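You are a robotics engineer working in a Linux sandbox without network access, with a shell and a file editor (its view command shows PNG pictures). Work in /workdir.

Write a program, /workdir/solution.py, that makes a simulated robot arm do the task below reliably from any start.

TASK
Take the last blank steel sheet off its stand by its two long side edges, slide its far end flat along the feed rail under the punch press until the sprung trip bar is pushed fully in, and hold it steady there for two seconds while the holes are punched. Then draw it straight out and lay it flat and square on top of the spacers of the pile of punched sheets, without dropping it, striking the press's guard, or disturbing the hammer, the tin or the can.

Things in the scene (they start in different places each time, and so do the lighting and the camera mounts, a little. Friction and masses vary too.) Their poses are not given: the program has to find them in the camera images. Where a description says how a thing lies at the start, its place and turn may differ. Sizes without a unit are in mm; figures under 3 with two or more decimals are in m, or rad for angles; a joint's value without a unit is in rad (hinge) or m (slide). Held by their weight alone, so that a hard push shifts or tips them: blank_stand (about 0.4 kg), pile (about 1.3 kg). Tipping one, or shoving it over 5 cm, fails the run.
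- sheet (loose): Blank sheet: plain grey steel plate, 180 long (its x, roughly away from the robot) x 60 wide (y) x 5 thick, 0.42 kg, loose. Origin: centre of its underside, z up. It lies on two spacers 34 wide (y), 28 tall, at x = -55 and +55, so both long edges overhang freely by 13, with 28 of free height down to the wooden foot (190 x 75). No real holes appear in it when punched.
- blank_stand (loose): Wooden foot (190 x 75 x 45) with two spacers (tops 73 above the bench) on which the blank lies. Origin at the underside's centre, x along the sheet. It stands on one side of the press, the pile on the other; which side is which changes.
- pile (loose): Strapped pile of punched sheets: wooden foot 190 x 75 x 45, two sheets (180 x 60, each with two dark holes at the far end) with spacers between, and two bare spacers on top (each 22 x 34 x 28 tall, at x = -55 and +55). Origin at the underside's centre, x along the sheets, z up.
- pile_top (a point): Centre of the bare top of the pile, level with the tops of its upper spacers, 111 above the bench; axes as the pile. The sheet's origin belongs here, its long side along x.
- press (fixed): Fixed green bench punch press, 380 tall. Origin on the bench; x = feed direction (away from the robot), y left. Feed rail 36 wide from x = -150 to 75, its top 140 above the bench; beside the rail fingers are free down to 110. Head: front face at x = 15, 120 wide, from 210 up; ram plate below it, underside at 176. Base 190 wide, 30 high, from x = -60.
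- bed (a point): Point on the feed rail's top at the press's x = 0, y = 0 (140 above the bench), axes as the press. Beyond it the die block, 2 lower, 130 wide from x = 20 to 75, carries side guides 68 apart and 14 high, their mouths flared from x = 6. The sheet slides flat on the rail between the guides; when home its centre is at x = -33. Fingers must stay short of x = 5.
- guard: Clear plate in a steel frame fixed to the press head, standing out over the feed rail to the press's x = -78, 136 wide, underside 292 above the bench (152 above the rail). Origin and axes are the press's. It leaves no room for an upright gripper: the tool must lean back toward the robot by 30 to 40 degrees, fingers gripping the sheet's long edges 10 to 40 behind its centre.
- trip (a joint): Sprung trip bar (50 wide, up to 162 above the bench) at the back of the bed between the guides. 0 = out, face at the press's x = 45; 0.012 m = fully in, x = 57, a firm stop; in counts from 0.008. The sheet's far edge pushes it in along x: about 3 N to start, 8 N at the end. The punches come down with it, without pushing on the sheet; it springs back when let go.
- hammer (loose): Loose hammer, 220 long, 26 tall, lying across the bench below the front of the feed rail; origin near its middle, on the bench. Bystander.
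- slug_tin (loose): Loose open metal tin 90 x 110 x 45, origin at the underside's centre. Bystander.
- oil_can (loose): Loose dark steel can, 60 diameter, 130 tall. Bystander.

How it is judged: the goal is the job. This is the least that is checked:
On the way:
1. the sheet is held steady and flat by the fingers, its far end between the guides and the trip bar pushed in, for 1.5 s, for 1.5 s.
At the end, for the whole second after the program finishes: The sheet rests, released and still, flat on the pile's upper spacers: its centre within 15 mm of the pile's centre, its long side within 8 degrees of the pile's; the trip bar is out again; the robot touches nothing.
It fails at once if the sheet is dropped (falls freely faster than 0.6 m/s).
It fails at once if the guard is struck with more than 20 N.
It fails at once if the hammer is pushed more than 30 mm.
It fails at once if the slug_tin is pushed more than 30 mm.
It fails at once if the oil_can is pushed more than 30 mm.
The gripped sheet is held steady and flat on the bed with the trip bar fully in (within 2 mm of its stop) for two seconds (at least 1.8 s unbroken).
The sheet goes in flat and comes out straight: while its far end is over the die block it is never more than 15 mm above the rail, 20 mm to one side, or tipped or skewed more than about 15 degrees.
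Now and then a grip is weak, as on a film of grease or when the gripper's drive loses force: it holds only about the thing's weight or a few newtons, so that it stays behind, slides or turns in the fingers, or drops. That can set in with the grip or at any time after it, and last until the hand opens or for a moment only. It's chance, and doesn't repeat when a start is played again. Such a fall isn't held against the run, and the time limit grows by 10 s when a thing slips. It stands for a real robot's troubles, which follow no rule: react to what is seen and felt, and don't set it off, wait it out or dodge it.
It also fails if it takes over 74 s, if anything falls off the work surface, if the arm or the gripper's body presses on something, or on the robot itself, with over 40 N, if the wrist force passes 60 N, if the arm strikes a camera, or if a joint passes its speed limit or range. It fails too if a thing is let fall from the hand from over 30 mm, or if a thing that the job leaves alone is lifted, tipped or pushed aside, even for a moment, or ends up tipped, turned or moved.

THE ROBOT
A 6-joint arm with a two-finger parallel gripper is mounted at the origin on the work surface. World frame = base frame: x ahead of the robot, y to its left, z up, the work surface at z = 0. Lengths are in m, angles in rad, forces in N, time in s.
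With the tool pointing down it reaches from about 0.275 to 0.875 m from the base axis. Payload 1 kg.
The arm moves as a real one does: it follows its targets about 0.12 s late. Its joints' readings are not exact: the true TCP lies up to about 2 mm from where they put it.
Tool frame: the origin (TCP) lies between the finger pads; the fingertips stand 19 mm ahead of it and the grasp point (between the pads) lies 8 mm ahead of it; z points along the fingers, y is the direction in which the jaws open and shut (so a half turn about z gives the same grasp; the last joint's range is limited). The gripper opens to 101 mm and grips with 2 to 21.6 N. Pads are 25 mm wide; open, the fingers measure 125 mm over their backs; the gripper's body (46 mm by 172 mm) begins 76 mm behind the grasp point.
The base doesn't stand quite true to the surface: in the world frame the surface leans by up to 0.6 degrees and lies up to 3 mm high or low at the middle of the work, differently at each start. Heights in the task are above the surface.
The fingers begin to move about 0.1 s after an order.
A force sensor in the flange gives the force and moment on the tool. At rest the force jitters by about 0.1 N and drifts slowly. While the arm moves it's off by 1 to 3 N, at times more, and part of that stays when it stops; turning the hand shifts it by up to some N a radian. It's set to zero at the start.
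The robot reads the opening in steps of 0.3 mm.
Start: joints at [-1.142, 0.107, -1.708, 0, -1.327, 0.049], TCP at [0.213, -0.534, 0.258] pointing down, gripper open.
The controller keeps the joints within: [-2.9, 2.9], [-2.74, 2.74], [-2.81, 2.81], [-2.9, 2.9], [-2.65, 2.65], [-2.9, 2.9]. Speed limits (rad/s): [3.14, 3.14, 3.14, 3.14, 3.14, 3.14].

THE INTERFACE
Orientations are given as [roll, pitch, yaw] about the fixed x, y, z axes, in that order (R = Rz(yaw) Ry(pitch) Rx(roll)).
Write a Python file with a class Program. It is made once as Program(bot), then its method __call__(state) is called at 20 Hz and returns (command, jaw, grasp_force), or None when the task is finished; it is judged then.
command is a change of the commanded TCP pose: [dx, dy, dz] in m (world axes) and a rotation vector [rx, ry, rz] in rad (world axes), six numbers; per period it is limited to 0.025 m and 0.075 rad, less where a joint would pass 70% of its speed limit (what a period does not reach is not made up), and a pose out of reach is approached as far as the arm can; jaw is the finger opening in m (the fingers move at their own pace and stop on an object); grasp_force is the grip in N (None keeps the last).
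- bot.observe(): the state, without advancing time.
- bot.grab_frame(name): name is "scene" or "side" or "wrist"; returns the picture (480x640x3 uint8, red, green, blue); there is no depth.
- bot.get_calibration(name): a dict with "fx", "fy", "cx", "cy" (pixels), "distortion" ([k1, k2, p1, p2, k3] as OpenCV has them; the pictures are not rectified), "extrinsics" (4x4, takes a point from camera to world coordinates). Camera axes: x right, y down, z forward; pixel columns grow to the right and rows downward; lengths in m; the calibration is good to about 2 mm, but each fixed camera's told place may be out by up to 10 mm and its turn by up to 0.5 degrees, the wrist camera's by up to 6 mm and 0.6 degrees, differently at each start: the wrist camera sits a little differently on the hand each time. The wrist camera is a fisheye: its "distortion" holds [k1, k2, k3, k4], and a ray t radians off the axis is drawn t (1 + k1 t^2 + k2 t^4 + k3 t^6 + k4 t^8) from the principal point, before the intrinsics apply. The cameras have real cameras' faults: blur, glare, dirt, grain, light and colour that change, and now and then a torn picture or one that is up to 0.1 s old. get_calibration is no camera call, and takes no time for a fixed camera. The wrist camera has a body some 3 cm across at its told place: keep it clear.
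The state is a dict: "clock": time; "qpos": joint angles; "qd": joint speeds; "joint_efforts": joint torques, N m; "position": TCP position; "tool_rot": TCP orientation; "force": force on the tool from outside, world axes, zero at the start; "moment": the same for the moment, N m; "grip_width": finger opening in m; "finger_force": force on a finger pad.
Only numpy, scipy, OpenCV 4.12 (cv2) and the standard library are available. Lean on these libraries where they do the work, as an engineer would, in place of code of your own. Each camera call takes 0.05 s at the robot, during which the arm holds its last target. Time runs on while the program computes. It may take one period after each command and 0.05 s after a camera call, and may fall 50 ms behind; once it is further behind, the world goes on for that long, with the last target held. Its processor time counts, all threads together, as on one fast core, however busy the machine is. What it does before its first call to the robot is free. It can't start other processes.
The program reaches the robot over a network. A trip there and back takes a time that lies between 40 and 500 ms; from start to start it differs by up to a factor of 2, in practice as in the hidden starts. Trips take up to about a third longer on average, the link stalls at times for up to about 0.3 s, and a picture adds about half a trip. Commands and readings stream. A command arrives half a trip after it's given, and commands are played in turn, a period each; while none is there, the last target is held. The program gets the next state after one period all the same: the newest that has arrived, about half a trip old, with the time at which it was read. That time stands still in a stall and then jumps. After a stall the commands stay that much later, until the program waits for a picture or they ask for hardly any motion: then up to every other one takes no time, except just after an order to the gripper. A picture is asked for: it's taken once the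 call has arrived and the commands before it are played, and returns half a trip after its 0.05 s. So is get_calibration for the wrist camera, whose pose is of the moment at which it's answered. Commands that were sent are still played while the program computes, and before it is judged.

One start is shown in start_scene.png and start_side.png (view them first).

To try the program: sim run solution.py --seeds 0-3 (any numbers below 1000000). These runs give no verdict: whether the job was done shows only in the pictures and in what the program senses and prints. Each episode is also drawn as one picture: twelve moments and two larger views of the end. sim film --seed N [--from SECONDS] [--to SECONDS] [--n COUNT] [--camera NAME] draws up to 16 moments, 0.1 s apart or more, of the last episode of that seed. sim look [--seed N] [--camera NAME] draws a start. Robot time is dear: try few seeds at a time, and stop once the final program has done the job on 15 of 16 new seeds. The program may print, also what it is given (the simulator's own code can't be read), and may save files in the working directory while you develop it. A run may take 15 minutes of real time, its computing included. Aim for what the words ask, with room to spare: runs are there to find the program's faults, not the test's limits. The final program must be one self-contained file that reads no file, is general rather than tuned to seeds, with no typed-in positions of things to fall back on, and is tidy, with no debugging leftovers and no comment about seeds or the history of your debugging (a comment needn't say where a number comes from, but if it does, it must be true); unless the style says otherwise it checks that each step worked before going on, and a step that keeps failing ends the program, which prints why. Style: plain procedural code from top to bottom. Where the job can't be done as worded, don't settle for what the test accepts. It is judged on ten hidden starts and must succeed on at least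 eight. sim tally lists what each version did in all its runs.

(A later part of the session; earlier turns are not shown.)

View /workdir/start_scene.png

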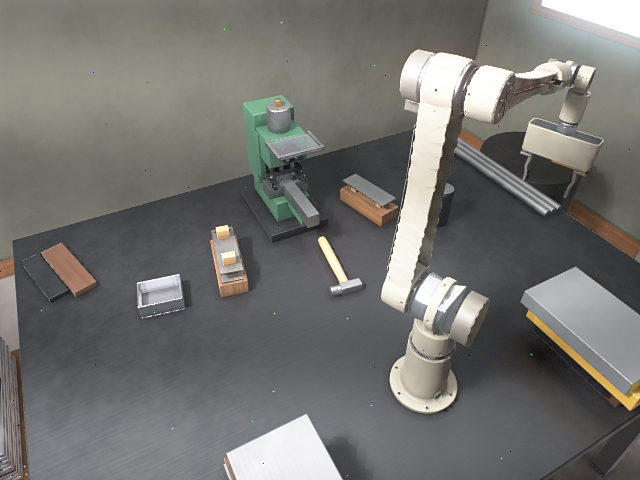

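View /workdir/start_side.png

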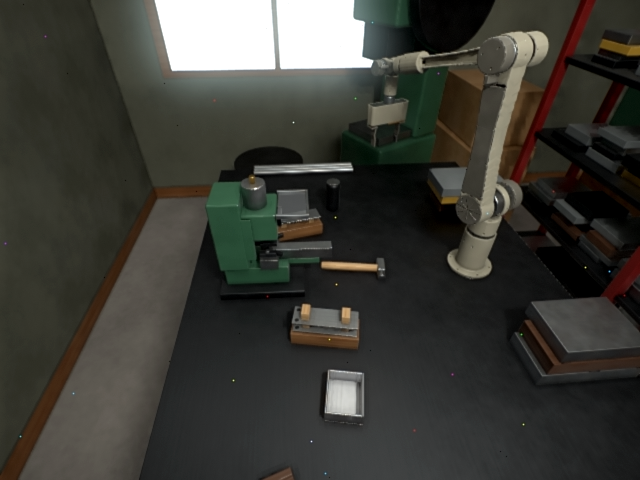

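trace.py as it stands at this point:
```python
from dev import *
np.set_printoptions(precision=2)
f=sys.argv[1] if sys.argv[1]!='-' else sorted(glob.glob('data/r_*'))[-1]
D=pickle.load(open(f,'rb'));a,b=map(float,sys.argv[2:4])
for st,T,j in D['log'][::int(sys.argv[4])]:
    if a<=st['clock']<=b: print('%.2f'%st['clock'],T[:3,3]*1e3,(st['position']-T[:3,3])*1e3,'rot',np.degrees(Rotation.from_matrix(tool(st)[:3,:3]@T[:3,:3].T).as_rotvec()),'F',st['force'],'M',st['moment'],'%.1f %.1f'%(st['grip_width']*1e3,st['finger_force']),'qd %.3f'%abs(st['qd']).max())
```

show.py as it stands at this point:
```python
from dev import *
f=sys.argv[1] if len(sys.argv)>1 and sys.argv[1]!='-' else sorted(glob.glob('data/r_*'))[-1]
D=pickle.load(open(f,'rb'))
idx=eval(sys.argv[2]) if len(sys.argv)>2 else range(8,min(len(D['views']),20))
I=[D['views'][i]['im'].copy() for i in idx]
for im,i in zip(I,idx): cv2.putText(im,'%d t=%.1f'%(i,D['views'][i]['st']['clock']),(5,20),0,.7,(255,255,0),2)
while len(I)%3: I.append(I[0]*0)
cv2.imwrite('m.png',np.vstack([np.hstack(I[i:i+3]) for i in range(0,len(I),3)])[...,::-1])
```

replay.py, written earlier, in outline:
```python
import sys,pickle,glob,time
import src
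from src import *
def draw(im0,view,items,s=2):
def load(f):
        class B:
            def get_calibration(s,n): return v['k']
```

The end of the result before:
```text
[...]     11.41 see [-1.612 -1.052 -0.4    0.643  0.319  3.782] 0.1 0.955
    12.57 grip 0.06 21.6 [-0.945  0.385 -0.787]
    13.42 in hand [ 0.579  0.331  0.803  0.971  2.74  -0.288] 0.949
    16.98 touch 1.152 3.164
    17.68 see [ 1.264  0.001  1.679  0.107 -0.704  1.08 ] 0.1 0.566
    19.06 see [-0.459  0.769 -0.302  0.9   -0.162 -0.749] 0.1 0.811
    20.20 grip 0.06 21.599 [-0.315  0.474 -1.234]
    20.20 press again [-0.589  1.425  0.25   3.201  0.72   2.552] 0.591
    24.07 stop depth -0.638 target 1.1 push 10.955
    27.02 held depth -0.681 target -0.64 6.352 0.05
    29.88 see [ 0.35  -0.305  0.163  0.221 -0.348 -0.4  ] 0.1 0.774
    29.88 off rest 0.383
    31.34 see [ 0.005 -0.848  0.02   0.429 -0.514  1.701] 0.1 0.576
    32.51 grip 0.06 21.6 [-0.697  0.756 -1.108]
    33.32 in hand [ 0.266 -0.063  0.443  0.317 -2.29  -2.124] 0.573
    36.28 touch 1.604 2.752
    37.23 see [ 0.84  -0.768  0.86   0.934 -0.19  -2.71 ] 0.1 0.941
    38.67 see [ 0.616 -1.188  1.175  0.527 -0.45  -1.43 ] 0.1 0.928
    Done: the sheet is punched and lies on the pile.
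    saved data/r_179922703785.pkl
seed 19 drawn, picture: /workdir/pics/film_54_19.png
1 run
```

```bash
cd /workdir && F=data/r_179922694080.pkl; python3 trace.py $F 20 26.5 2; python3 show.py $F 'range(7,13)'; python3 trace.py $F 44 47 2;  python3 trace.py data/r_179922699859.pkl 17.5 20.2 2
```

View /workdir/m.png

```text
20.06 [499.63 -50.51 146.85] [ 0.29 -0.37  0.28] rot [-0.01 -0.03 -0.04] F [0.16 3.07 1.32] M [-0.02  0.48 -0.11] 85.1 0.0 qd 0.002
20.16 [499.63 -50.51 146.85] [ 0.23 -0.28  0.25] rot [-0.01 -0.03 -0.03] F [0.27 3.11 1.43] M [-0.02  0.49 -0.11] 81.8 0.0 qd 0.001
20.26 [499.63 -50.51 146.85] [ 0.22 -0.22  0.27] rot [-0.01 -0.03 -0.02] F [0.33 3.16 1.27] M [-0.02  0.49 -0.12] 69.4 0.0 qd 0.002
20.37 [499.63 -50.51 146.85] [ 0.21 -0.13  0.28] rot [-0.01 -0.03 -0.01] F [0.35 3.55 1.49] M [ 0.03  0.48 -0.07] 59.7 21.6 qd 0.010
20.66 [499.96 -50.49 147.48] [-0.11 -0.15 -0.34] rot [-0.01 -0.03 -0.02] F [0.5  3.04 1.6 ] M [-0.01  0.49 -0.1 ] 59.7 21.6 qd 0.003
20.76 [501.81 -50.37 147.43] [-1.96 -0.28 -0.3 ] rot [-0.04 -0.03 -0.06] F [0.38 3.09 1.27] M [-0.01  0.49 -0.1 ] 59.7 21.6 qd 0.003
20.86 [505.94 -50.08 147.31] [-6.22 -0.57 -0.17] rot [-0.08 -0.02 -0.13] F [0.82 2.92 1.02] M [-0.03  0.49 -0.12] 59.7 21.6 qd 0.008
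20.95 [511.6  -49.65 147.72] [-11.69  -0.98  -0.58] rot [-0.13  0.02 -0.17] F [-1.17  3.21  2.38] M [-0.05  0.55 -0.14] 59.7 21.6 qd 0.044
21.06 [517.58 -49.17 147.65] [-14.56  -1.19  -0.52] rot [-0.14  0.02 -0.09] F [-1.02  2.93  2.13] M [-0.06  0.54 -0.12] 59.7 21.6 qd 0.136
21.15 [523.56 -48.66 147.54] [-16.05  -1.43  -0.41] rot [-0.11  0.04 -0.02] F [-0.85  3.16  1.6 ] M [-0.09  0.56 -0.14] 59.7 21.6 qd 0.178
21.26 [529.54 -48.16 147.69] [-15.65  -1.44  -0.55] rot [-0.05  0.06  0.01] F [-0.9   2.41  1.96] M [-0.1   0.56 -0.13] 59.7 21.6 qd 0.193
21.35 [535.52 -47.65 147.4 ] [-16.01  -1.49  -0.27] rot [-0.04  0.06  0.02] F [-0.71  3.07  1.18] M [-0.1   0.57 -0.14] 59.7 21.6 qd 0.190
21.45 [541.5  -47.15 147.44] [-15.94  -1.39  -0.32] rot [ 0.01  0.06 -0.  ] F [-0.36  2.88  1.09] M [-0.09  0.58 -0.14] 59.7 21.6 qd 0.179
21.55 [547.48 -46.64 147.42] [-15.89  -1.39  -0.32] rot [0.   0.05 0.  ] F [-0.82  3.54  1.62] M [-0.11  0.6  -0.15] 59.7 21.6 qd 0.182
21.65 [553.45 -46.14 147.35] [-15.86  -1.41  -0.26] rot [ 0.    0.05 -0.  ] F [-0.72  3.02  1.18] M [-0.1   0.6  -0.14] 59.7 21.6 qd 0.174
21.76 [559.12 -45.66 147.13] [-15.03  -1.35  -0.05] rot [ 0.    0.04 -0.01] F [-0.72  2.72  0.26] M [-0.09  0.61 -0.14] 59.7 21.6 qd 0.171
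21.86 [563.29 -45.31 147.15] [-13.25  -1.19  -0.08] rot [ 0.    0.04 -0.01] F [-0.85  3.04  0.73] M [-0.1   0.61 -0.16] 59.7 21.6 qd 0.168
21.95 [565.18 -45.15 147.13] [-9.66 -0.93 -0.08] rot [-0.    0.03 -0.01] F [-0.74  3.46  0.38] M [-0.09  0.61 -0.15] 59.7 21.6 qd 0.161
22.05 [565.52 -45.12 147.06] [-4.75 -0.57 -0.01] rot [-0.01  0.01 -0.01] F [-0.73  2.93  0.34] M [-0.1   0.62 -0.15] 59.7 21.6 qd 0.119
22.15 [565.53 -45.12 147.06] [-1.5  -0.28 -0.02] rot [-0.    0.01 -0.01] F [-0.12  3.02  0.94] M [-0.1   0.62 -0.13] 59.7 21.6 qd 0.060
22.26 [565.53 -45.12 147.06] [-0.2  -0.15 -0.02] rot [-0.01  0.01 -0.01] F [-0.49  2.89  0.41] M [-0.11  0.64 -0.14] 59.7 21.6 qd 0.011
22.36 [566.12 -45.07 147.06] [-0.68 -0.19 -0.03] rot [-0.01  0.01 -0.01] F [-0.51  3.02  0.96] M [-0.11  0.65 -0.15] 59.7 21.6 qd 0.002
22.46 [567.32 -44.97 147.07] [-1.88 -0.29 -0.04] rot [-0.01  0.01 -0.01] F [-0.7   3.16  0.75] M [-0.11  0.65 -0.14] 59.7 21.6 qd 0.004
22.56 [568.52 -44.87 147.08] [-2.97 -0.37 -0.04] rot [-0.    0.01 -0.01] F [-0.84  2.86  0.8 ] M [-0.12  0.68 -0.16] 59.7 21.6 qd 0.014
22.65 [569.71 -44.77 147.08] [-3.24 -0.37 -0.05] rot [-0.    0.01 -0.01] F [-0.43  3.02  0.47] M [-0.1   0.68 -0.13] 59.7 21.6 qd 0.030
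22.75 [570.91 -44.66 147.09] [-3.22 -0.37 -0.05] rot [-0.    0.01 -0.01] F [-0.53  3.06 -0.09] M [-0.1   0.69 -0.15] 59.7 21.6 qd 0.034
22.85 [572.1  -44.56 147.1 ] [-3.23 -0.37 -0.08] rot [-0.    0.02 -0.01] F [-2.9   2.9   2.63] M [-0.12  0.71 -0.17] 59.7 21.6 qd 0.052
22.96 [573.3  -44.46 147.1 ] [-3.61 -0.37 -0.08] rot [ 0.03  0.08 -0.02] F [-3.84  3.25  2.42] M [-0.11  0.88 -0.16] 59.7 21.6 qd 0.033
23.05 [574.5  -44.36 147.11] [-3.78 -0.39 -0.11] rot [0.01 0.08 0.  ] F [-4.84  3.14  2.74] M [-0.11  0.92 -0.17] 59.7 21.6 qd 0.032
23.15 [575.69 -44.26 147.11] [-3.73 -0.36 -0.14] rot [0.   0.08 0.01] F [-5.13  3.29  3.28] M [-0.1   0.97 -0.14] 59.7 21.6 qd 0.031
23.26 [576.89 -44.16 147.12] [-3.65 -0.31 -0.18] rot [0.01 0.09 0.01] F [-5.07  3.36  3.13] M [-0.11  0.99 -0.14] 59.7 21.6 qd 0.032
23.35 [578.08 -44.06 147.13] [-3.83 -0.28 -0.21] rot [0.03 0.1  0.  ] F [-5.71  3.25  4.04] M [-0.1   1.03 -0.15] 59.7 21.6 qd 0.031
23.46 [579.28 -43.96 147.13] [-3.84 -0.24 -0.23] rot [ 0.05  0.12 -0.01] F [-6.32  3.09  3.97] M [-0.07  1.05 -0.12] 59.7 21.6 qd 0.028
23.55 [580.47 -43.86 147.14] [-4.03 -0.24 -0.25] rot [ 0.08  0.14 -0.04] F [-6.88  2.98  4.57] M [-0.05  1.07 -0.12] 59.7 21.6 qd 0.031
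23.66 [580.62 -43.84 147.14] [-2.98 -0.14 -0.32] rot [ 0.13  0.16 -0.09] F [-7.13  2.54  4.72] M [-0.02  1.09 -0.13] 59.7 21.6 qd 0.033
23.75 [580.92 -43.82 147.14] [-2.25 -0.09 -0.41] rot [ 0.13  0.17 -0.09] F [-7.    2.61  4.64] M [-0.03  1.1  -0.14] 59.7 21.6 qd 0.033
23.86 [581.22 -43.79 147.14] [-1.76 -0.06 -0.47] rot [ 0.13  0.18 -0.09] F [-7.14  2.84  4.4 ] M [-0.02  1.1  -0.14] 59.7 21.6 qd 0.007
23.96 [581.52 -43.77 147.14] [-1.74 -0.07 -0.5 ] rot [ 0.13  0.18 -0.09] F [-6.67  2.84  4.7 ] M [-0.03  1.1  -0.14] 59.7 21.6 qd 0.008
24.06 [581.82 -43.74 147.14] [-1.77 -0.07 -0.52] rot [ 0.13  0.18 -0.09] F [-6.57  2.96  4.39] M [-0.03  1.1  -0.14] 59.7 21.6 qd 0.010
24.15 [582.12 -43.72 147.15] [-1.81 -0.08 -0.54] rot [ 0.13  0.19 -0.09] F [-7.06  2.89  4.32] M [-0.04  1.12 -0.14] 59.7 21.6 qd 0.008
24.26 [582.42 -43.69 147.15] [-1.8  -0.08 -0.56] rot [ 0.13  0.19 -0.09] F [-7.33  2.76  4.45] M [-0.04  1.11 -0.14] 59.7 21.6 qd 0.009
24.36 [582.72 -43.67 147.15] [-1.82 -0.09 -0.59] rot [ 0.13  0.19 -0.09] F [-7.14  2.86  4.27] M [-0.03  1.1  -0.14] 59.7 21.6 qd 0.010
24.45 [583.02 -43.64 147.15] [-1.86 -0.1  -0.61] rot [ 0.13  0.19 -0.09] F [-7.01  2.7   4.25] M [-0.03  1.1  -0.13] 59.7 21.6 qd 0.009
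24.56 [583.31 -43.62 147.15] [-1.85 -0.1  -0.63] rot [ 0.13  0.2  -0.09] F [-7.13  2.77  4.41] M [-0.03  1.11 -0.14] 59.7 21.6 qd 0.009
24.66 [583.61 -43.59 147.15] [-1.87 -0.1  -0.65] rot [ 0.13  0.2  -0.09] F [-7.01  2.83  4.36] M [-0.03  1.12 -0.15] 59.7 21.6 qd 0.008
24.75 [583.91 -43.57 147.16] [-1.91 -0.09 -0.66] rot [ 0.13  0.2  -0.09] F [-7.13  3.03  4.46] M [-0.03  1.12 -0.15] 59.7 21.6 qd 0.008
24.85 [584.21 -43.54 147.16] [-1.93 -0.09 -0.66] rot [ 0.13  0.21 -0.09] F [-7.04  2.79  4.39] M [-0.03  1.12 -0.15] 59.7 21.6 qd 0.008
24.96 [584.51 -43.52 147.16] [-1.88 -0.09 -0.69] rot [ 0.13  0.2  -0.09] F [-6.93  3.21  4.26] M [-0.03  1.11 -0.15] 59.7 21.6 qd 0.008
25.06 [584.81 -43.49 147.16] [-1.89 -0.1  -0.71] rot [ 0.13  0.21 -0.09] F [-7.27  3.4   4.49] M [-0.02  1.11 -0.16] 59.7 21.6 qd 0.008
25.15 [585.11 -43.47 147.16] [-1.93 -0.11 -0.73] rot [ 0.13  0.21 -0.09] F [-7.37  2.94  4.56] M [-0.03  1.11 -0.15] 59.7 21.6 qd 0.009
25.26 [585.41 -43.44 147.16] [-1.96 -0.11 -0.75] rot [ 0.13  0.22 -0.09] F [-7.51  2.92  4.43] M [-0.03  1.15 -0.17] 59.7 21.6 qd 0.008
25.36 [585.52 -43.43 147.16] [-1.8  -0.1  -0.75] rot [ 0.13  0.22 -0.09] F [-7.33  3.09  4.38] M [-0.04  1.14 -0.16] 59.7 21.6 qd 0.007
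25.46 [585.57 -43.43 147.16] [-1.58 -0.09 -0.75] rot [ 0.13  0.22 -0.09] F [-7.26  2.92  4.85] M [-0.04  1.14 -0.15] 59.7 21.6 qd 0.007
25.55 [585.62 -43.42 147.16] [-1.42 -0.08 -0.75] rot [ 0.13  0.23 -0.09] F [-7.55  2.7   4.72] M [-0.05  1.13 -0.15] 59.7 21.6 qd 0.003
25.66 [585.67 -43.42 147.16] [-1.37 -0.08 -0.75] rot [ 0.13  0.23 -0.09] F [-7.73  2.72  4.91] M [-0.04  1.14 -0.15] 59.7 21.6 qd 0.006
25.75 [585.7  -43.42 147.16] [-1.36 -0.08 -0.75] rot [ 0.13  0.23 -0.09] F [-7.64  2.52  4.53] M [-0.05  1.14 -0.15] 59.7 21.6 qd 0.003
25.86 [585.38 -43.44 147.76] [-0.99 -0.05 -1.35] rot [ 0.13  0.23 -0.09] F [-7.68  2.56  4.76] M [-0.05  1.14 -0.15] 59.7 21.6 qd 0.003
25.96 [583.53 -43.6  147.72] [ 0.91  0.11 -1.31] rot [ 0.13  0.23 -0.09] F [-7.69  3.05  4.66] M [-0.05  1.14 -0.15] 59.7 21.6 qd 0.003
26.05 [579.4  -43.95 147.65] [ 5.03  0.46 -1.23] rot [ 0.13  0.24 -0.1 ] F [-7.3   2.89  4.29] M [-0.02  1.13 -0.13] 59.7 21.6 qd 0.006
26.16 [573.74 -44.43 147.02] [10.43  0.94 -0.59] rot [ 0.13  0.23 -0.1 ] F [-4.79  3.27  1.99] M [-0.05  1.1  -0.16] 59.7 21.6 qd 0.030
26.25 [567.76 -44.93 146.81] [14.3   1.34 -0.38] rot [ 0.13  0.2  -0.11] F [-3.83  2.95  0.98] M [-0.09  1.09 -0.23] 59.7 21.6 qd 0.087
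26.36 [561.78 -45.44 146.54] [15.58  1.54 -0.09] rot [ 0.11  0.11 -0.11] F [-2.05  2.49  0.35] M [-0.07  1.02 -0.24] 59.7 21.6 qd 0.136
26.45 [555.84 -45.94 145.99] [16.78  1.79  0.52] rot [-0.06 -0.01  0.08] F [ 0.94  3.08 -2.17] M [-0.02  0.86 -0.1 ] 59.7 21.6 qd 0.147
44.08 [539.93 -48.61 148.39] [ 0.28 -0.04  0.46] rot [-0.02 -0.05  0.01] F [0.55 2.78 0.76] M [-0.02  0.35 -0.1 ] 84.8 0.0 qd 0.002
44.18 [539.93 -48.61 148.39] [ 0.26 -0.11  0.38] rot [-0.02 -0.04 -0.  ] F [0.56 2.81 0.69] M [-0.02  0.35 -0.11] 75.0 0.0 qd 0.006
44.28 [539.93 -48.61 148.39] [ 0.27 -0.16  0.38] rot [-0.02 -0.04 -0.01] F [0.46 2.94 0.54] M [-0.01  0.35 -0.11] 61.3 0.0 qd 0.002
44.38 [539.93 -48.61 150.33] [ 0.26 -0.13 -1.57] rot [-0.01 -0.04 -0.01] F [0.63 2.96 0.94] M [-0.01  0.35 -0.1 ] 59.7 21.6 qd 0.005
44.48 [539.93 -48.61 155.95] [ 0.27 -0.13 -7.19] rot [-0.01 -0.04 -0.01] F [0.25 3.12 0.57] M [-0.01  0.35 -0.1 ] 60.0 14.1 qd 0.004
44.58 [539.93 -48.61 157.39] [ 0.2  -0.13 -8.62] rot [-0.01 -0.01 -0.02] F [ 1.63  3.   -0.12] M [-0.03  0.26 -0.13] 60.0 9.5 qd 0.043
44.67 [539.93 -48.61 157.39] [-1.37 -0.12 -6.86] rot [ 0.03  0.26 -0.02] F [ 0.41  2.75 -0.69] M [-0.08  0.39 -0.14] 60.0 9.4 qd 0.123
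44.78 [539.93 -48.61 157.39] [-0.04 -0.02 -1.13] rot [ 0.02  0.02 -0.02] F [1.11 3.71 0.05] M [ 0.04  0.41 -0.08] 60.0 9.4 qd 0.041
44.88 [539.93 -48.61 155.39] [0.42 0.01 2.23] rot [ 0.02 -0.07 -0.02] F [1.13 4.1  0.68] M [ 0.1   0.32 -0.05] 60.0 9.4 qd 0.006
45.38 [539.93 -48.61 151.76] [ 0.24 -0.14  5.91] rot [-0.01 -0.03 -0.01] F [ 1.44  3.32 -0.23] M [ 0.05  0.3  -0.06] 60.0 9.4 qd 0.002
45.48 [539.93 -48.61 150.76] [ 0.24 -0.14  6.91] rot [-0.01 -0.03 -0.01] F [0.48 3.62 0.19] M [ 0.07  0.37 -0.05] 60.0 9.4 qd 0.004
45.58 [539.93 -48.61 149.76] [ 1.9 -0.4  7.2] rot [-0.07 -0.3   0.01] F [0.37 3.57 1.71] M [ 0.08  0.34 -0.05] 60.0 9.4 qd 0.096
45.68 [539.93 -48.61 148.76] [ 1.65 -0.48  5.19] rot [-0.08 -0.25  0.02] F [0.48 2.92 1.66] M [-0.    0.3  -0.07] 60.0 9.4 qd 0.032
45.77 [539.93 -48.61 147.76] [ 1.23 -0.51  4.44] rot [-0.08 -0.19  0.02] F [0.98 2.81 1.7 ] M [-0.04  0.29 -0.08] 60.0 9.4 qd 0.026
45.88 [539.93 -48.61 146.76] [ 0.97 -0.52  3.96] rot [-0.07 -0.15  0.  ] F [1.05 2.35 1.95] M [-0.09  0.28 -0.11] 60.0 9.4 qd 0.023
45.98 [539.93 -48.61 145.76] [ 0.68 -0.52  3.55] rot [-0.06 -0.11 -0.02] F [0.5  2.13 1.62] M [-0.12  0.29 -0.13] 60.0 9.4 qd 0.021
46.08 [539.93 -48.61 144.76] [ 0.46 -0.53  3.25] rot [-0.05 -0.07 -0.02] F [0.31 2.28 1.88] M [-0.15  0.29 -0.16] 60.0 9.4 qd 0.018
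46.18 [539.93 -48.61 143.76] [ 0.33 -0.51  3.08] rot [-0.03 -0.05 -0.04] F [0.64 1.9  1.7 ] M [-0.17  0.3  -0.17] 60.0 9.4 qd 0.026
46.27 [539.93 -48.61 142.76] [ 0.27 -0.51  3.08] rot [-0.03 -0.04 -0.04] F [0.74 1.76 2.39] M [-0.17  0.29 -0.18] 60.0 9.4 qd 0.020
46.38 [539.93 -48.61 141.76] [ 0.23 -0.43  3.03] rot [-0.01 -0.04 -0.06] F [0.77 2.34 1.62] M [-0.15  0.29 -0.19] 60.0 9.4 qd 0.021
46.48 [539.93 -48.61 140.76] [ 0.19 -0.43  2.91] rot [-0.01 -0.03 -0.05] F [0.19 2.31 2.2 ] M [-0.16  0.31 -0.2 ] 60.0 9.4 qd 0.022
46.58 [539.93 -48.61 139.76] [ 0.17 -0.43  2.89] rot [-0.01 -0.03 -0.05] F [0.3  2.53 1.9 ] M [-0.17  0.29 -0.2 ] 60.0 9.4 qd 0.022
46.68 [539.93 -48.61 138.76] [ 0.17 -0.43  2.89] rot [-0.01 -0.03 -0.04] F [0.18 2.23 1.79] M [-0.18  0.32 -0.2 ] 59.7 9.4 qd 0.022
46.77 [539.93 -48.61 141.25] [ 0.18 -0.43 -0.5 ] rot [-0.01 -0.03 -0.04] F [0.36 2.05 2.3 ] M [-0.17  0.32 -0.2 ] 59.7 9.4 qd 0.023
46.88 [539.93 -48.61 141.25] [ 0.19 -0.43 -1.57] rot [-0.02 -0.03 -0.04] F [0.23 2.21 2.01] M [-0.18  0.31 -0.19] 59.7 9.4 qd 0.021
46.98 [539.93 -48.61 141.25] [-0.29 -0.12 -1.82] rot [ 0.01  0.06 -0.02] F [1.11 2.52 0.59] M [-0.09  0.28 -0.14] 59.7 9.4 qd 0.059
17.57 [ 565.96 -277.35   83.27] [-0.11 -0.15 -0.3 ] rot [ 0.02  0.01 -0.03] F [-6.63 -3.29 -3.63] M [-0.14  0.55  0.01] 80.2 0.0 qd 0.003
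17.67 [ 565.96 -277.35   83.27] [-0.04 -0.24 -0.13] rot [ 0.01 -0.   -0.03] F [-6.76 -3.76 -2.91] M [-0.15  0.55  0.  ] 67.2 0.0 qd 0.003
17.77 [ 565.96 -277.35   83.27] [ 0.01 -0.18  0.02] rot [-0.   -0.02 -0.02] F [-6.67 -3.46 -3.23] M [-0.13  0.53  0.02] 59.7 21.6 qd 0.008
17.88 [ 565.96 -277.35   88.13] [ 0.01 -0.18 -4.84] rot [-0.   -0.02 -0.02] F [-6.4  -3.39 -3.51] M [-0.14  0.54  0.02] 59.7 21.6 qd 0.006
17.97 [ 565.96 -277.35   92.07] [-0.01 -0.18 -8.77] rot [-0.01 -0.01 -0.  ] F [-6.21 -3.55 -3.72] M [-0.11  0.51  0.05] 60.0 10.4 qd 0.005
18.07 [ 565.96 -277.35   92.27] [-1.08 -0.16 -7.41] rot [ 0.02  0.12 -0.04] F [-6.07 -3.51 -4.12] M [-0.24  0.57 -0.03] 60.0 9.7 qd 0.083
18.17 [ 565.96 -277.35   92.27] [-0.77 -0.13 -2.53] rot [ 0.    0.04 -0.04] F [-6.33 -3.6  -4.16] M [-0.21  0.6  -0.01] 60.0 9.7 qd 0.069
18.27 [ 565.96 -277.35   90.27] [-0.05 -0.07  2.09] rot [-0.02 -0.05 -0.03] F [-6.43 -3.43 -4.04] M [-0.18  0.58 -0.  ] 59.7 9.7 qd 0.006
18.71 [ 565.96 -277.35   86.3 ] [-0.05 -0.07  6.13] rot [-0.   -0.01 -0.01] F [-6.41 -3.64 -3.93] M [-0.2   0.59 -0.02] 59.7 9.7 qd 0.004
18.82 [ 565.96 -277.35   85.3 ] [ 0.08 -0.06  7.1 ] rot [-0.01 -0.02  0.04] F [-7.91 -2.74 -2.27] M [-0.08  0.66  0.05] 59.7 9.7 qd 0.048
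18.91 [ 565.96 -277.35   84.3 ] [1.4  0.05 6.09] rot [-0.03 -0.17  0.02] F [-5.93 -2.77 -1.83] M [0.   0.48 0.08] 60.0 9.7 qd 0.065
19.01 [ 565.96 -277.35   83.3 ] [0.91 0.   3.85] rot [-0.   -0.07  0.02] F [-7.06 -2.92 -2.6 ] M [-0.01  0.54  0.07] 60.0 9.7 qd 0.028
19.11 [ 565.96 -277.35   82.3 ] [1.21 0.03 3.95] rot [-0.02 -0.1   0.03] F [-6.71 -2.76 -1.57] M [0.03 0.52 0.08] 60.0 9.7 qd 0.024
19.21 [ 565.96 -277.35   81.3 ] [1.17 0.03 3.69] rot [-0.03 -0.11  0.03] F [-6.75 -2.39 -1.89] M [0.03 0.48 0.07] 60.0 9.7 qd 0.022
19.31 [ 565.96 -277.35   80.3 ] [1.   0.01 3.43] rot [-0.05 -0.1   0.03] F [-6.78 -2.6  -1.91] M [-0.    0.49  0.06] 60.0 9.7 qd 0.021
19.41 [ 565.96 -277.35   79.3 ] [ 0.82 -0.    3.23] rot [-0.05 -0.08  0.03] F [-6.78 -2.65 -1.86] M [-0.01  0.49  0.06] 60.0 9.7 qd 0.019
19.51 [ 565.96 -277.35   78.3 ] [ 0.6  -0.03  3.03] rot [-0.04 -0.06  0.02] F [-6.4  -2.86 -1.69] M [-0.02  0.48  0.06] 60.0 9.7 qd 0.019
19.62 [ 565.96 -277.35   77.3 ] [ 0.38 -0.05  2.77] rot [-0.02 -0.04  0.02] F [-6.21 -2.33 -1.53] M [-0.01  0.47  0.05] 60.0 9.7 qd 0.018
19.71 [ 565.96 -277.35   76.3 ] [ 0.25 -0.06  2.74] rot [-0.02 -0.03  0.01] F [-6.7  -2.47 -1.25] M [-0.01  0.49  0.06] 60.0 9.7 qd 0.017
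19.81 [ 565.96 -277.35   75.3 ] [ 0.16 -0.07  2.68] rot [-0.01 -0.02  0.01] F [-6.21 -2.5  -1.76] M [-0.    0.49  0.07] 60.0 9.7 qd 0.019
19.92 [ 565.96 -277.35   74.3 ] [ 0.11 -0.07  2.56] rot [-0.01 -0.02  0.01] F [-6.54 -2.7  -1.61] M [-0.    0.49  0.08] 60.0 9.7 qd 0.018
20.01 [ 565.96 -277.35   76.43] [ 0.1  -0.07 -0.5 ] rot [-0.01 -0.02  0.01] F [-6.87 -2.36 -1.91] M [-0.    0.49  0.08] 59.7 9.7 qd 0.018
20.11 [ 565.96 -277.35   76.43] [ 0.1  -0.08 -1.48] rot [-0.01 -0.01 -0.  ] F [-6.09 -2.76 -1.68] M [-0.01  0.48  0.07] 59.7 9.7 qd 0.012
```

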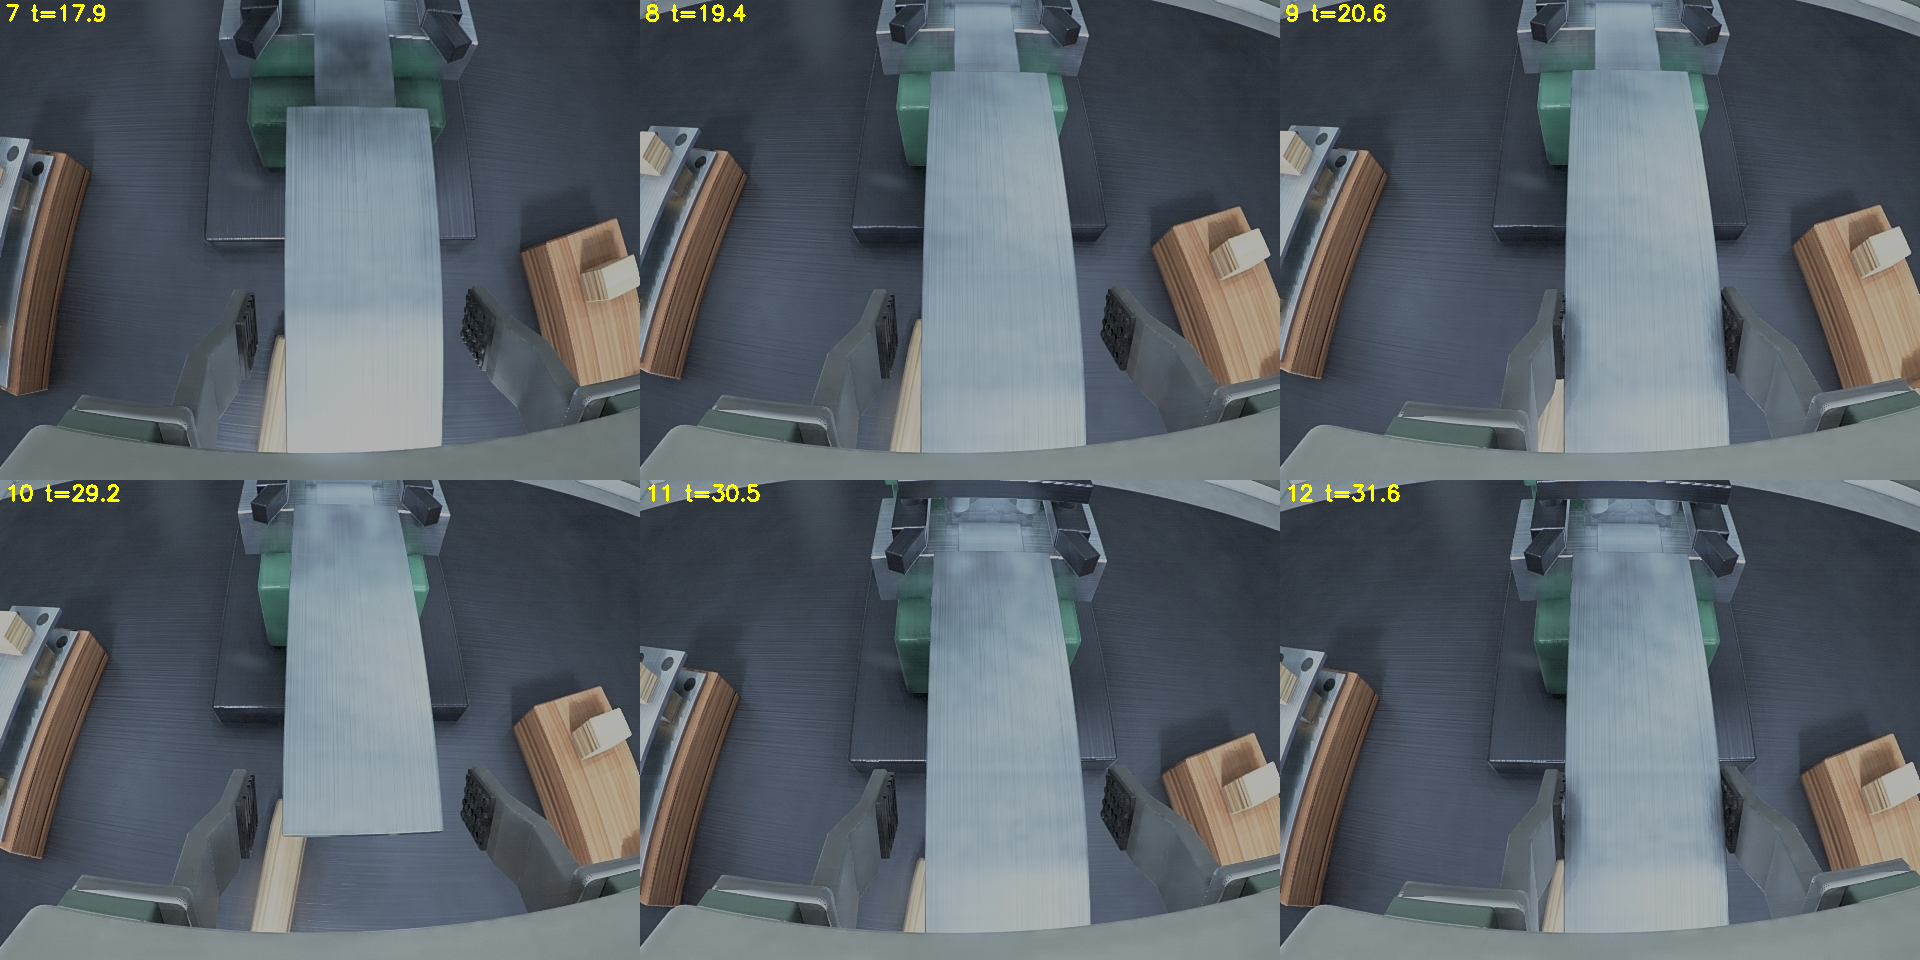

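```bash
cd /workdir && cat > pushes.py <<'E'
from replay import *
import matplotlib; matplotlib.use('Agg'); import matplotlib.pyplot as plt
P=[]
for f in sorted(glob.glob('data/r_*'))[7:]:
    if '639649' in f: continue
    D=pickle.load(open(f,'rb'))
    L=D['log'];t=np.array([l[0]['clock'] for l in L])
    ms=D.get('msgs',[])
    for i,(ts,a) in enumerate(ms):
        if a[0] not in('stop','no stop'): continue
        tg=[tt for tt,b in ms[:i] if b[0]=='grip'][-1]
        e=np.mean([l[0]['force'] for l in L if tg-.7<l[0]['clock']<tg-.3],0);em=np.mean([l[0]['moment'] for l in L if tg-.7<l[0]['clock']<tg-.3],0)
        S=[l for l in L if tg<l[0]['clock']<ts+.05]
        H=hand_pose(S[-1][0]);fd=H[:3,2]*[1,1,0];fd/=np.linalg.norm(fd);sd=np.cross(UP,fd)
        x=np.array([l[0]['position']@fd for l in S])*1e3;F=np.array([l[0]['force']-e for l in S]);M=np.array([l[0]['moment']-em for l in S])
        k=np.argmax((-F@fd>2.5)&(x>x[-1]-18));x-=x[k]
        P.append((f[13:19]+' %.0f'%ts,x,-F@fd,F[:,2],M@sd,M@fd,F@sd))
n=len(P);fig,ax=plt.subplots((n+4)//5,5,figsize=(20,3*((n+4)//5)))
for a,(nm,x,fx,fz,my,mx,fy) in zip(ax.flat,P):
    a.plot(x,fx,'r.-',x,fz,'b',x,my*10,'g',x,mx*10,'m',x,fy,'y');a.set_xlim(-8,17);a.set_ylim(-3,13);a.grid();a.set_title(nm)
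plt.tight_layout();plt.savefig('m.png',dpi=90)
E
python3 pushes.py
```

View /workdir/m.png

```text
Traceback (most recent call last):
  File "/workdir/pushes.py", line 2, in <module>
    import matplotlib; matplotlib.use('Agg'); import matplotlib.pyplot as plt
    ^^^^^^^^^^^^^^^^^
ModuleNotFoundError: No module named 'matplotlib'
```

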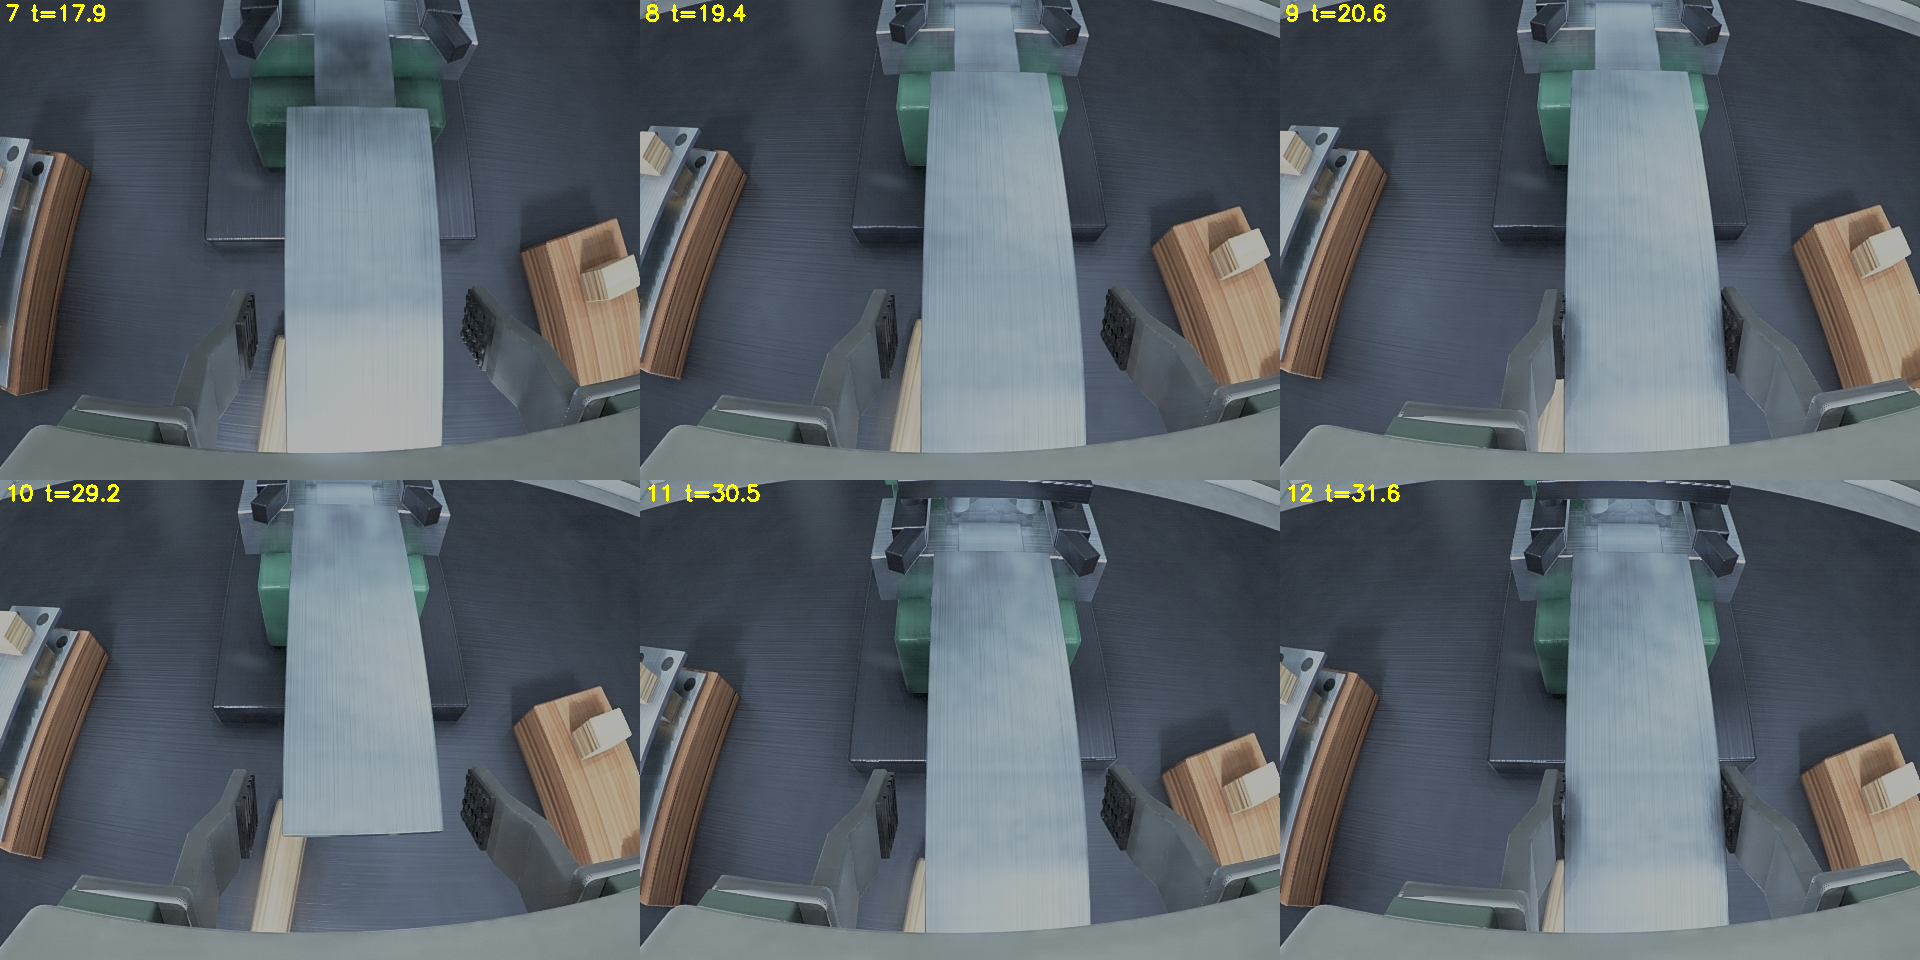

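```bash
cd /workdir && sed -i '/matplotlib/d' pushes.py && sed -i '/^n=len(P)/,$d' pushes.py && cat >> pushes.py <<'E'
T=[]
for nm,x,fx,fz,my,mx,fy in P:
    im=np.full((300,400,3),255,'u1');px=lambda x,y:np.c_[(x+8)*16,260-y*19].astype(np.int32)
    for g in range(0,13,4): cv2.line(im,(0,260-g*19),(400,260-g*19),(200,)*3);cv2.line(im,((g+8)*16,0),((g+8)*16,300),(200,)*3)
    for y,c in ((fx,(0,0,255)),(fz,(255,0,0)),(my*10,(0,160,0)),(mx*10,(255,0,255))): cv2.polylines(im,[px(x,y)],False,c,1,cv2.LINE_AA)
    cv2.putText(im,nm,(5,20),0,.6,(0,0,0));cv2.rectangle(im,(0,0),(399,299),(0,0,0));T.append(im)
while len(T)%5:T.append(T[0]*0)
cv2.imwrite('m.png',np.vstack([np.hstack(T[i:i+5]) for i in range(0,len(T),5)]))
E
python3 pushes.py
```

View /workdir/m.png

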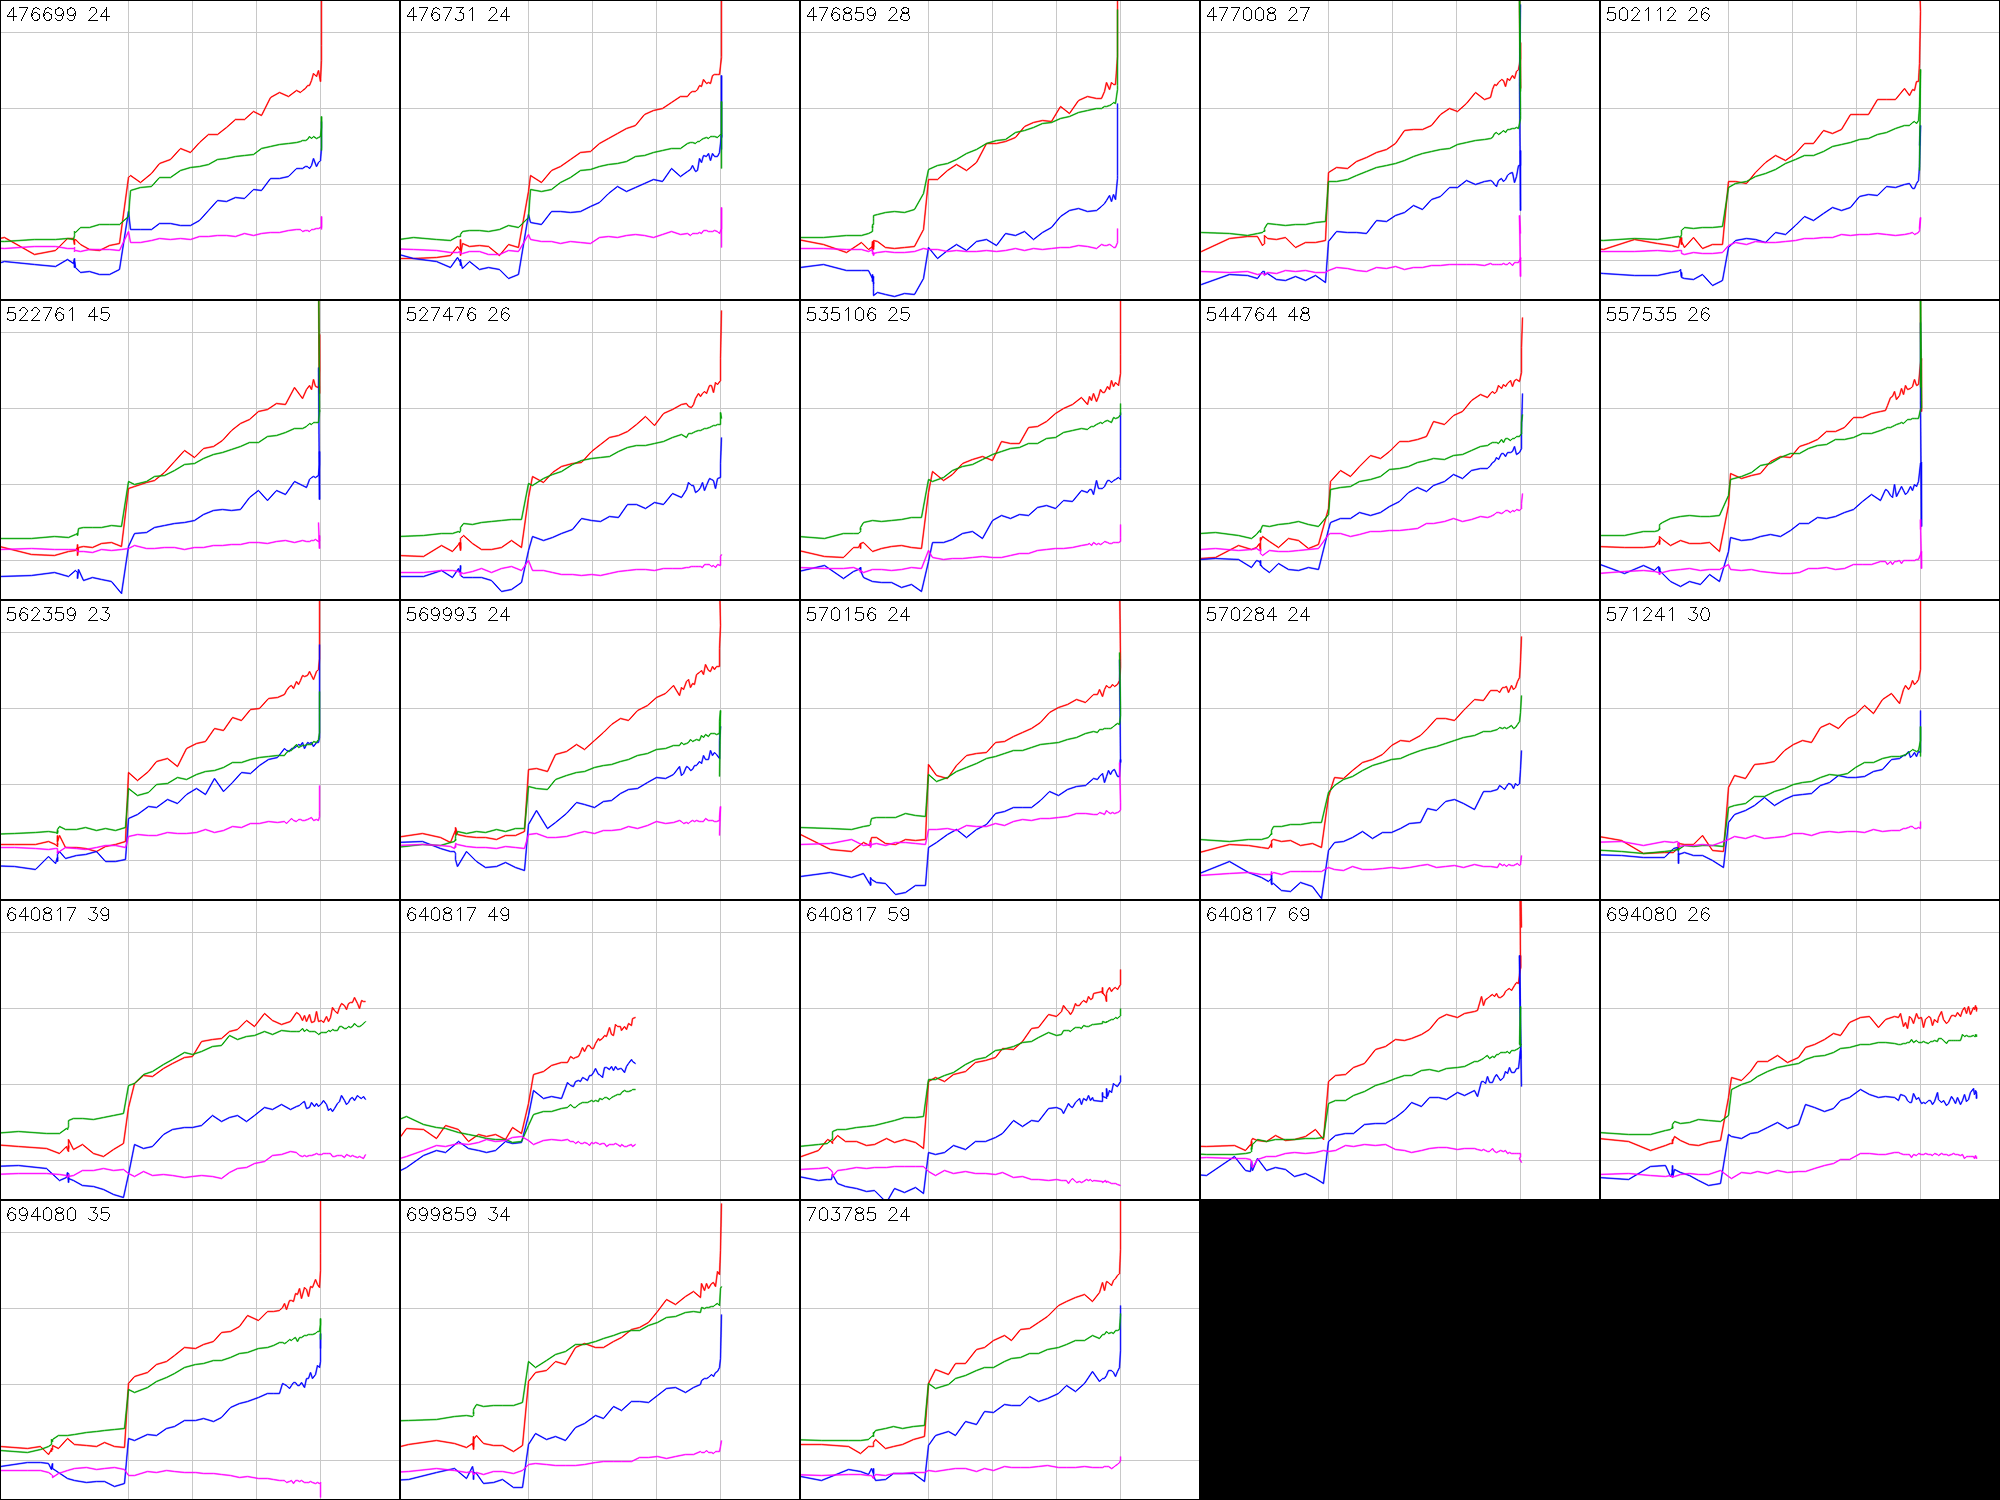

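```bash
cd /workdir && grep -vE '^\s*log\(' src.py > solution.py && python3 -m py_compile solution.py && python3 -m pyflakes solution.py; sim run solution.py --seeds 200-203 | grep -v drawn
```

```text
seed 200: ran (57.75 s, 8.18 s of it while the program computed)
  peaks (forces smoothed over 0.04 s; joint_speed as a share of its limit): {'wrist_N': 21.98, 'joint_speed': 0.61}
  printed:
    The pictures are unclear; looking again.
    The pictures are unclear; looking again.
    The sheet slipped on lifting; gripping again.
    Done: the sheet is punched and lies on the pile.
seed 201: ran (41.4 s, 3.55 s of it while the program computed)
  peaks (forces smoothed over 0.04 s; joint_speed as a share of its limit): {'wrist_N': 18.43, 'joint_speed': 0.48}
  printed:
    Done: the sheet is punched and lies on the pile.
seed 202: ran (41.8 s, 3.39 s of it while the program computed)
  peaks (forces smoothed over 0.04 s; joint_speed as a share of its limit): {'wrist_N': 21.15, 'joint_speed': 0.5}
  printed:
    Done: the sheet is punched and lies on the pile.
seed 203: ran (42.21 s, 2.99 s of it while the program computed)
  peaks (forces smoothed over 0.04 s; joint_speed as a share of its limit): {'wrist_N': 20.56, 'joint_speed': 0.5}
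  printed:
    Done: the sheet is punched and lies on the pile.
4 run
```

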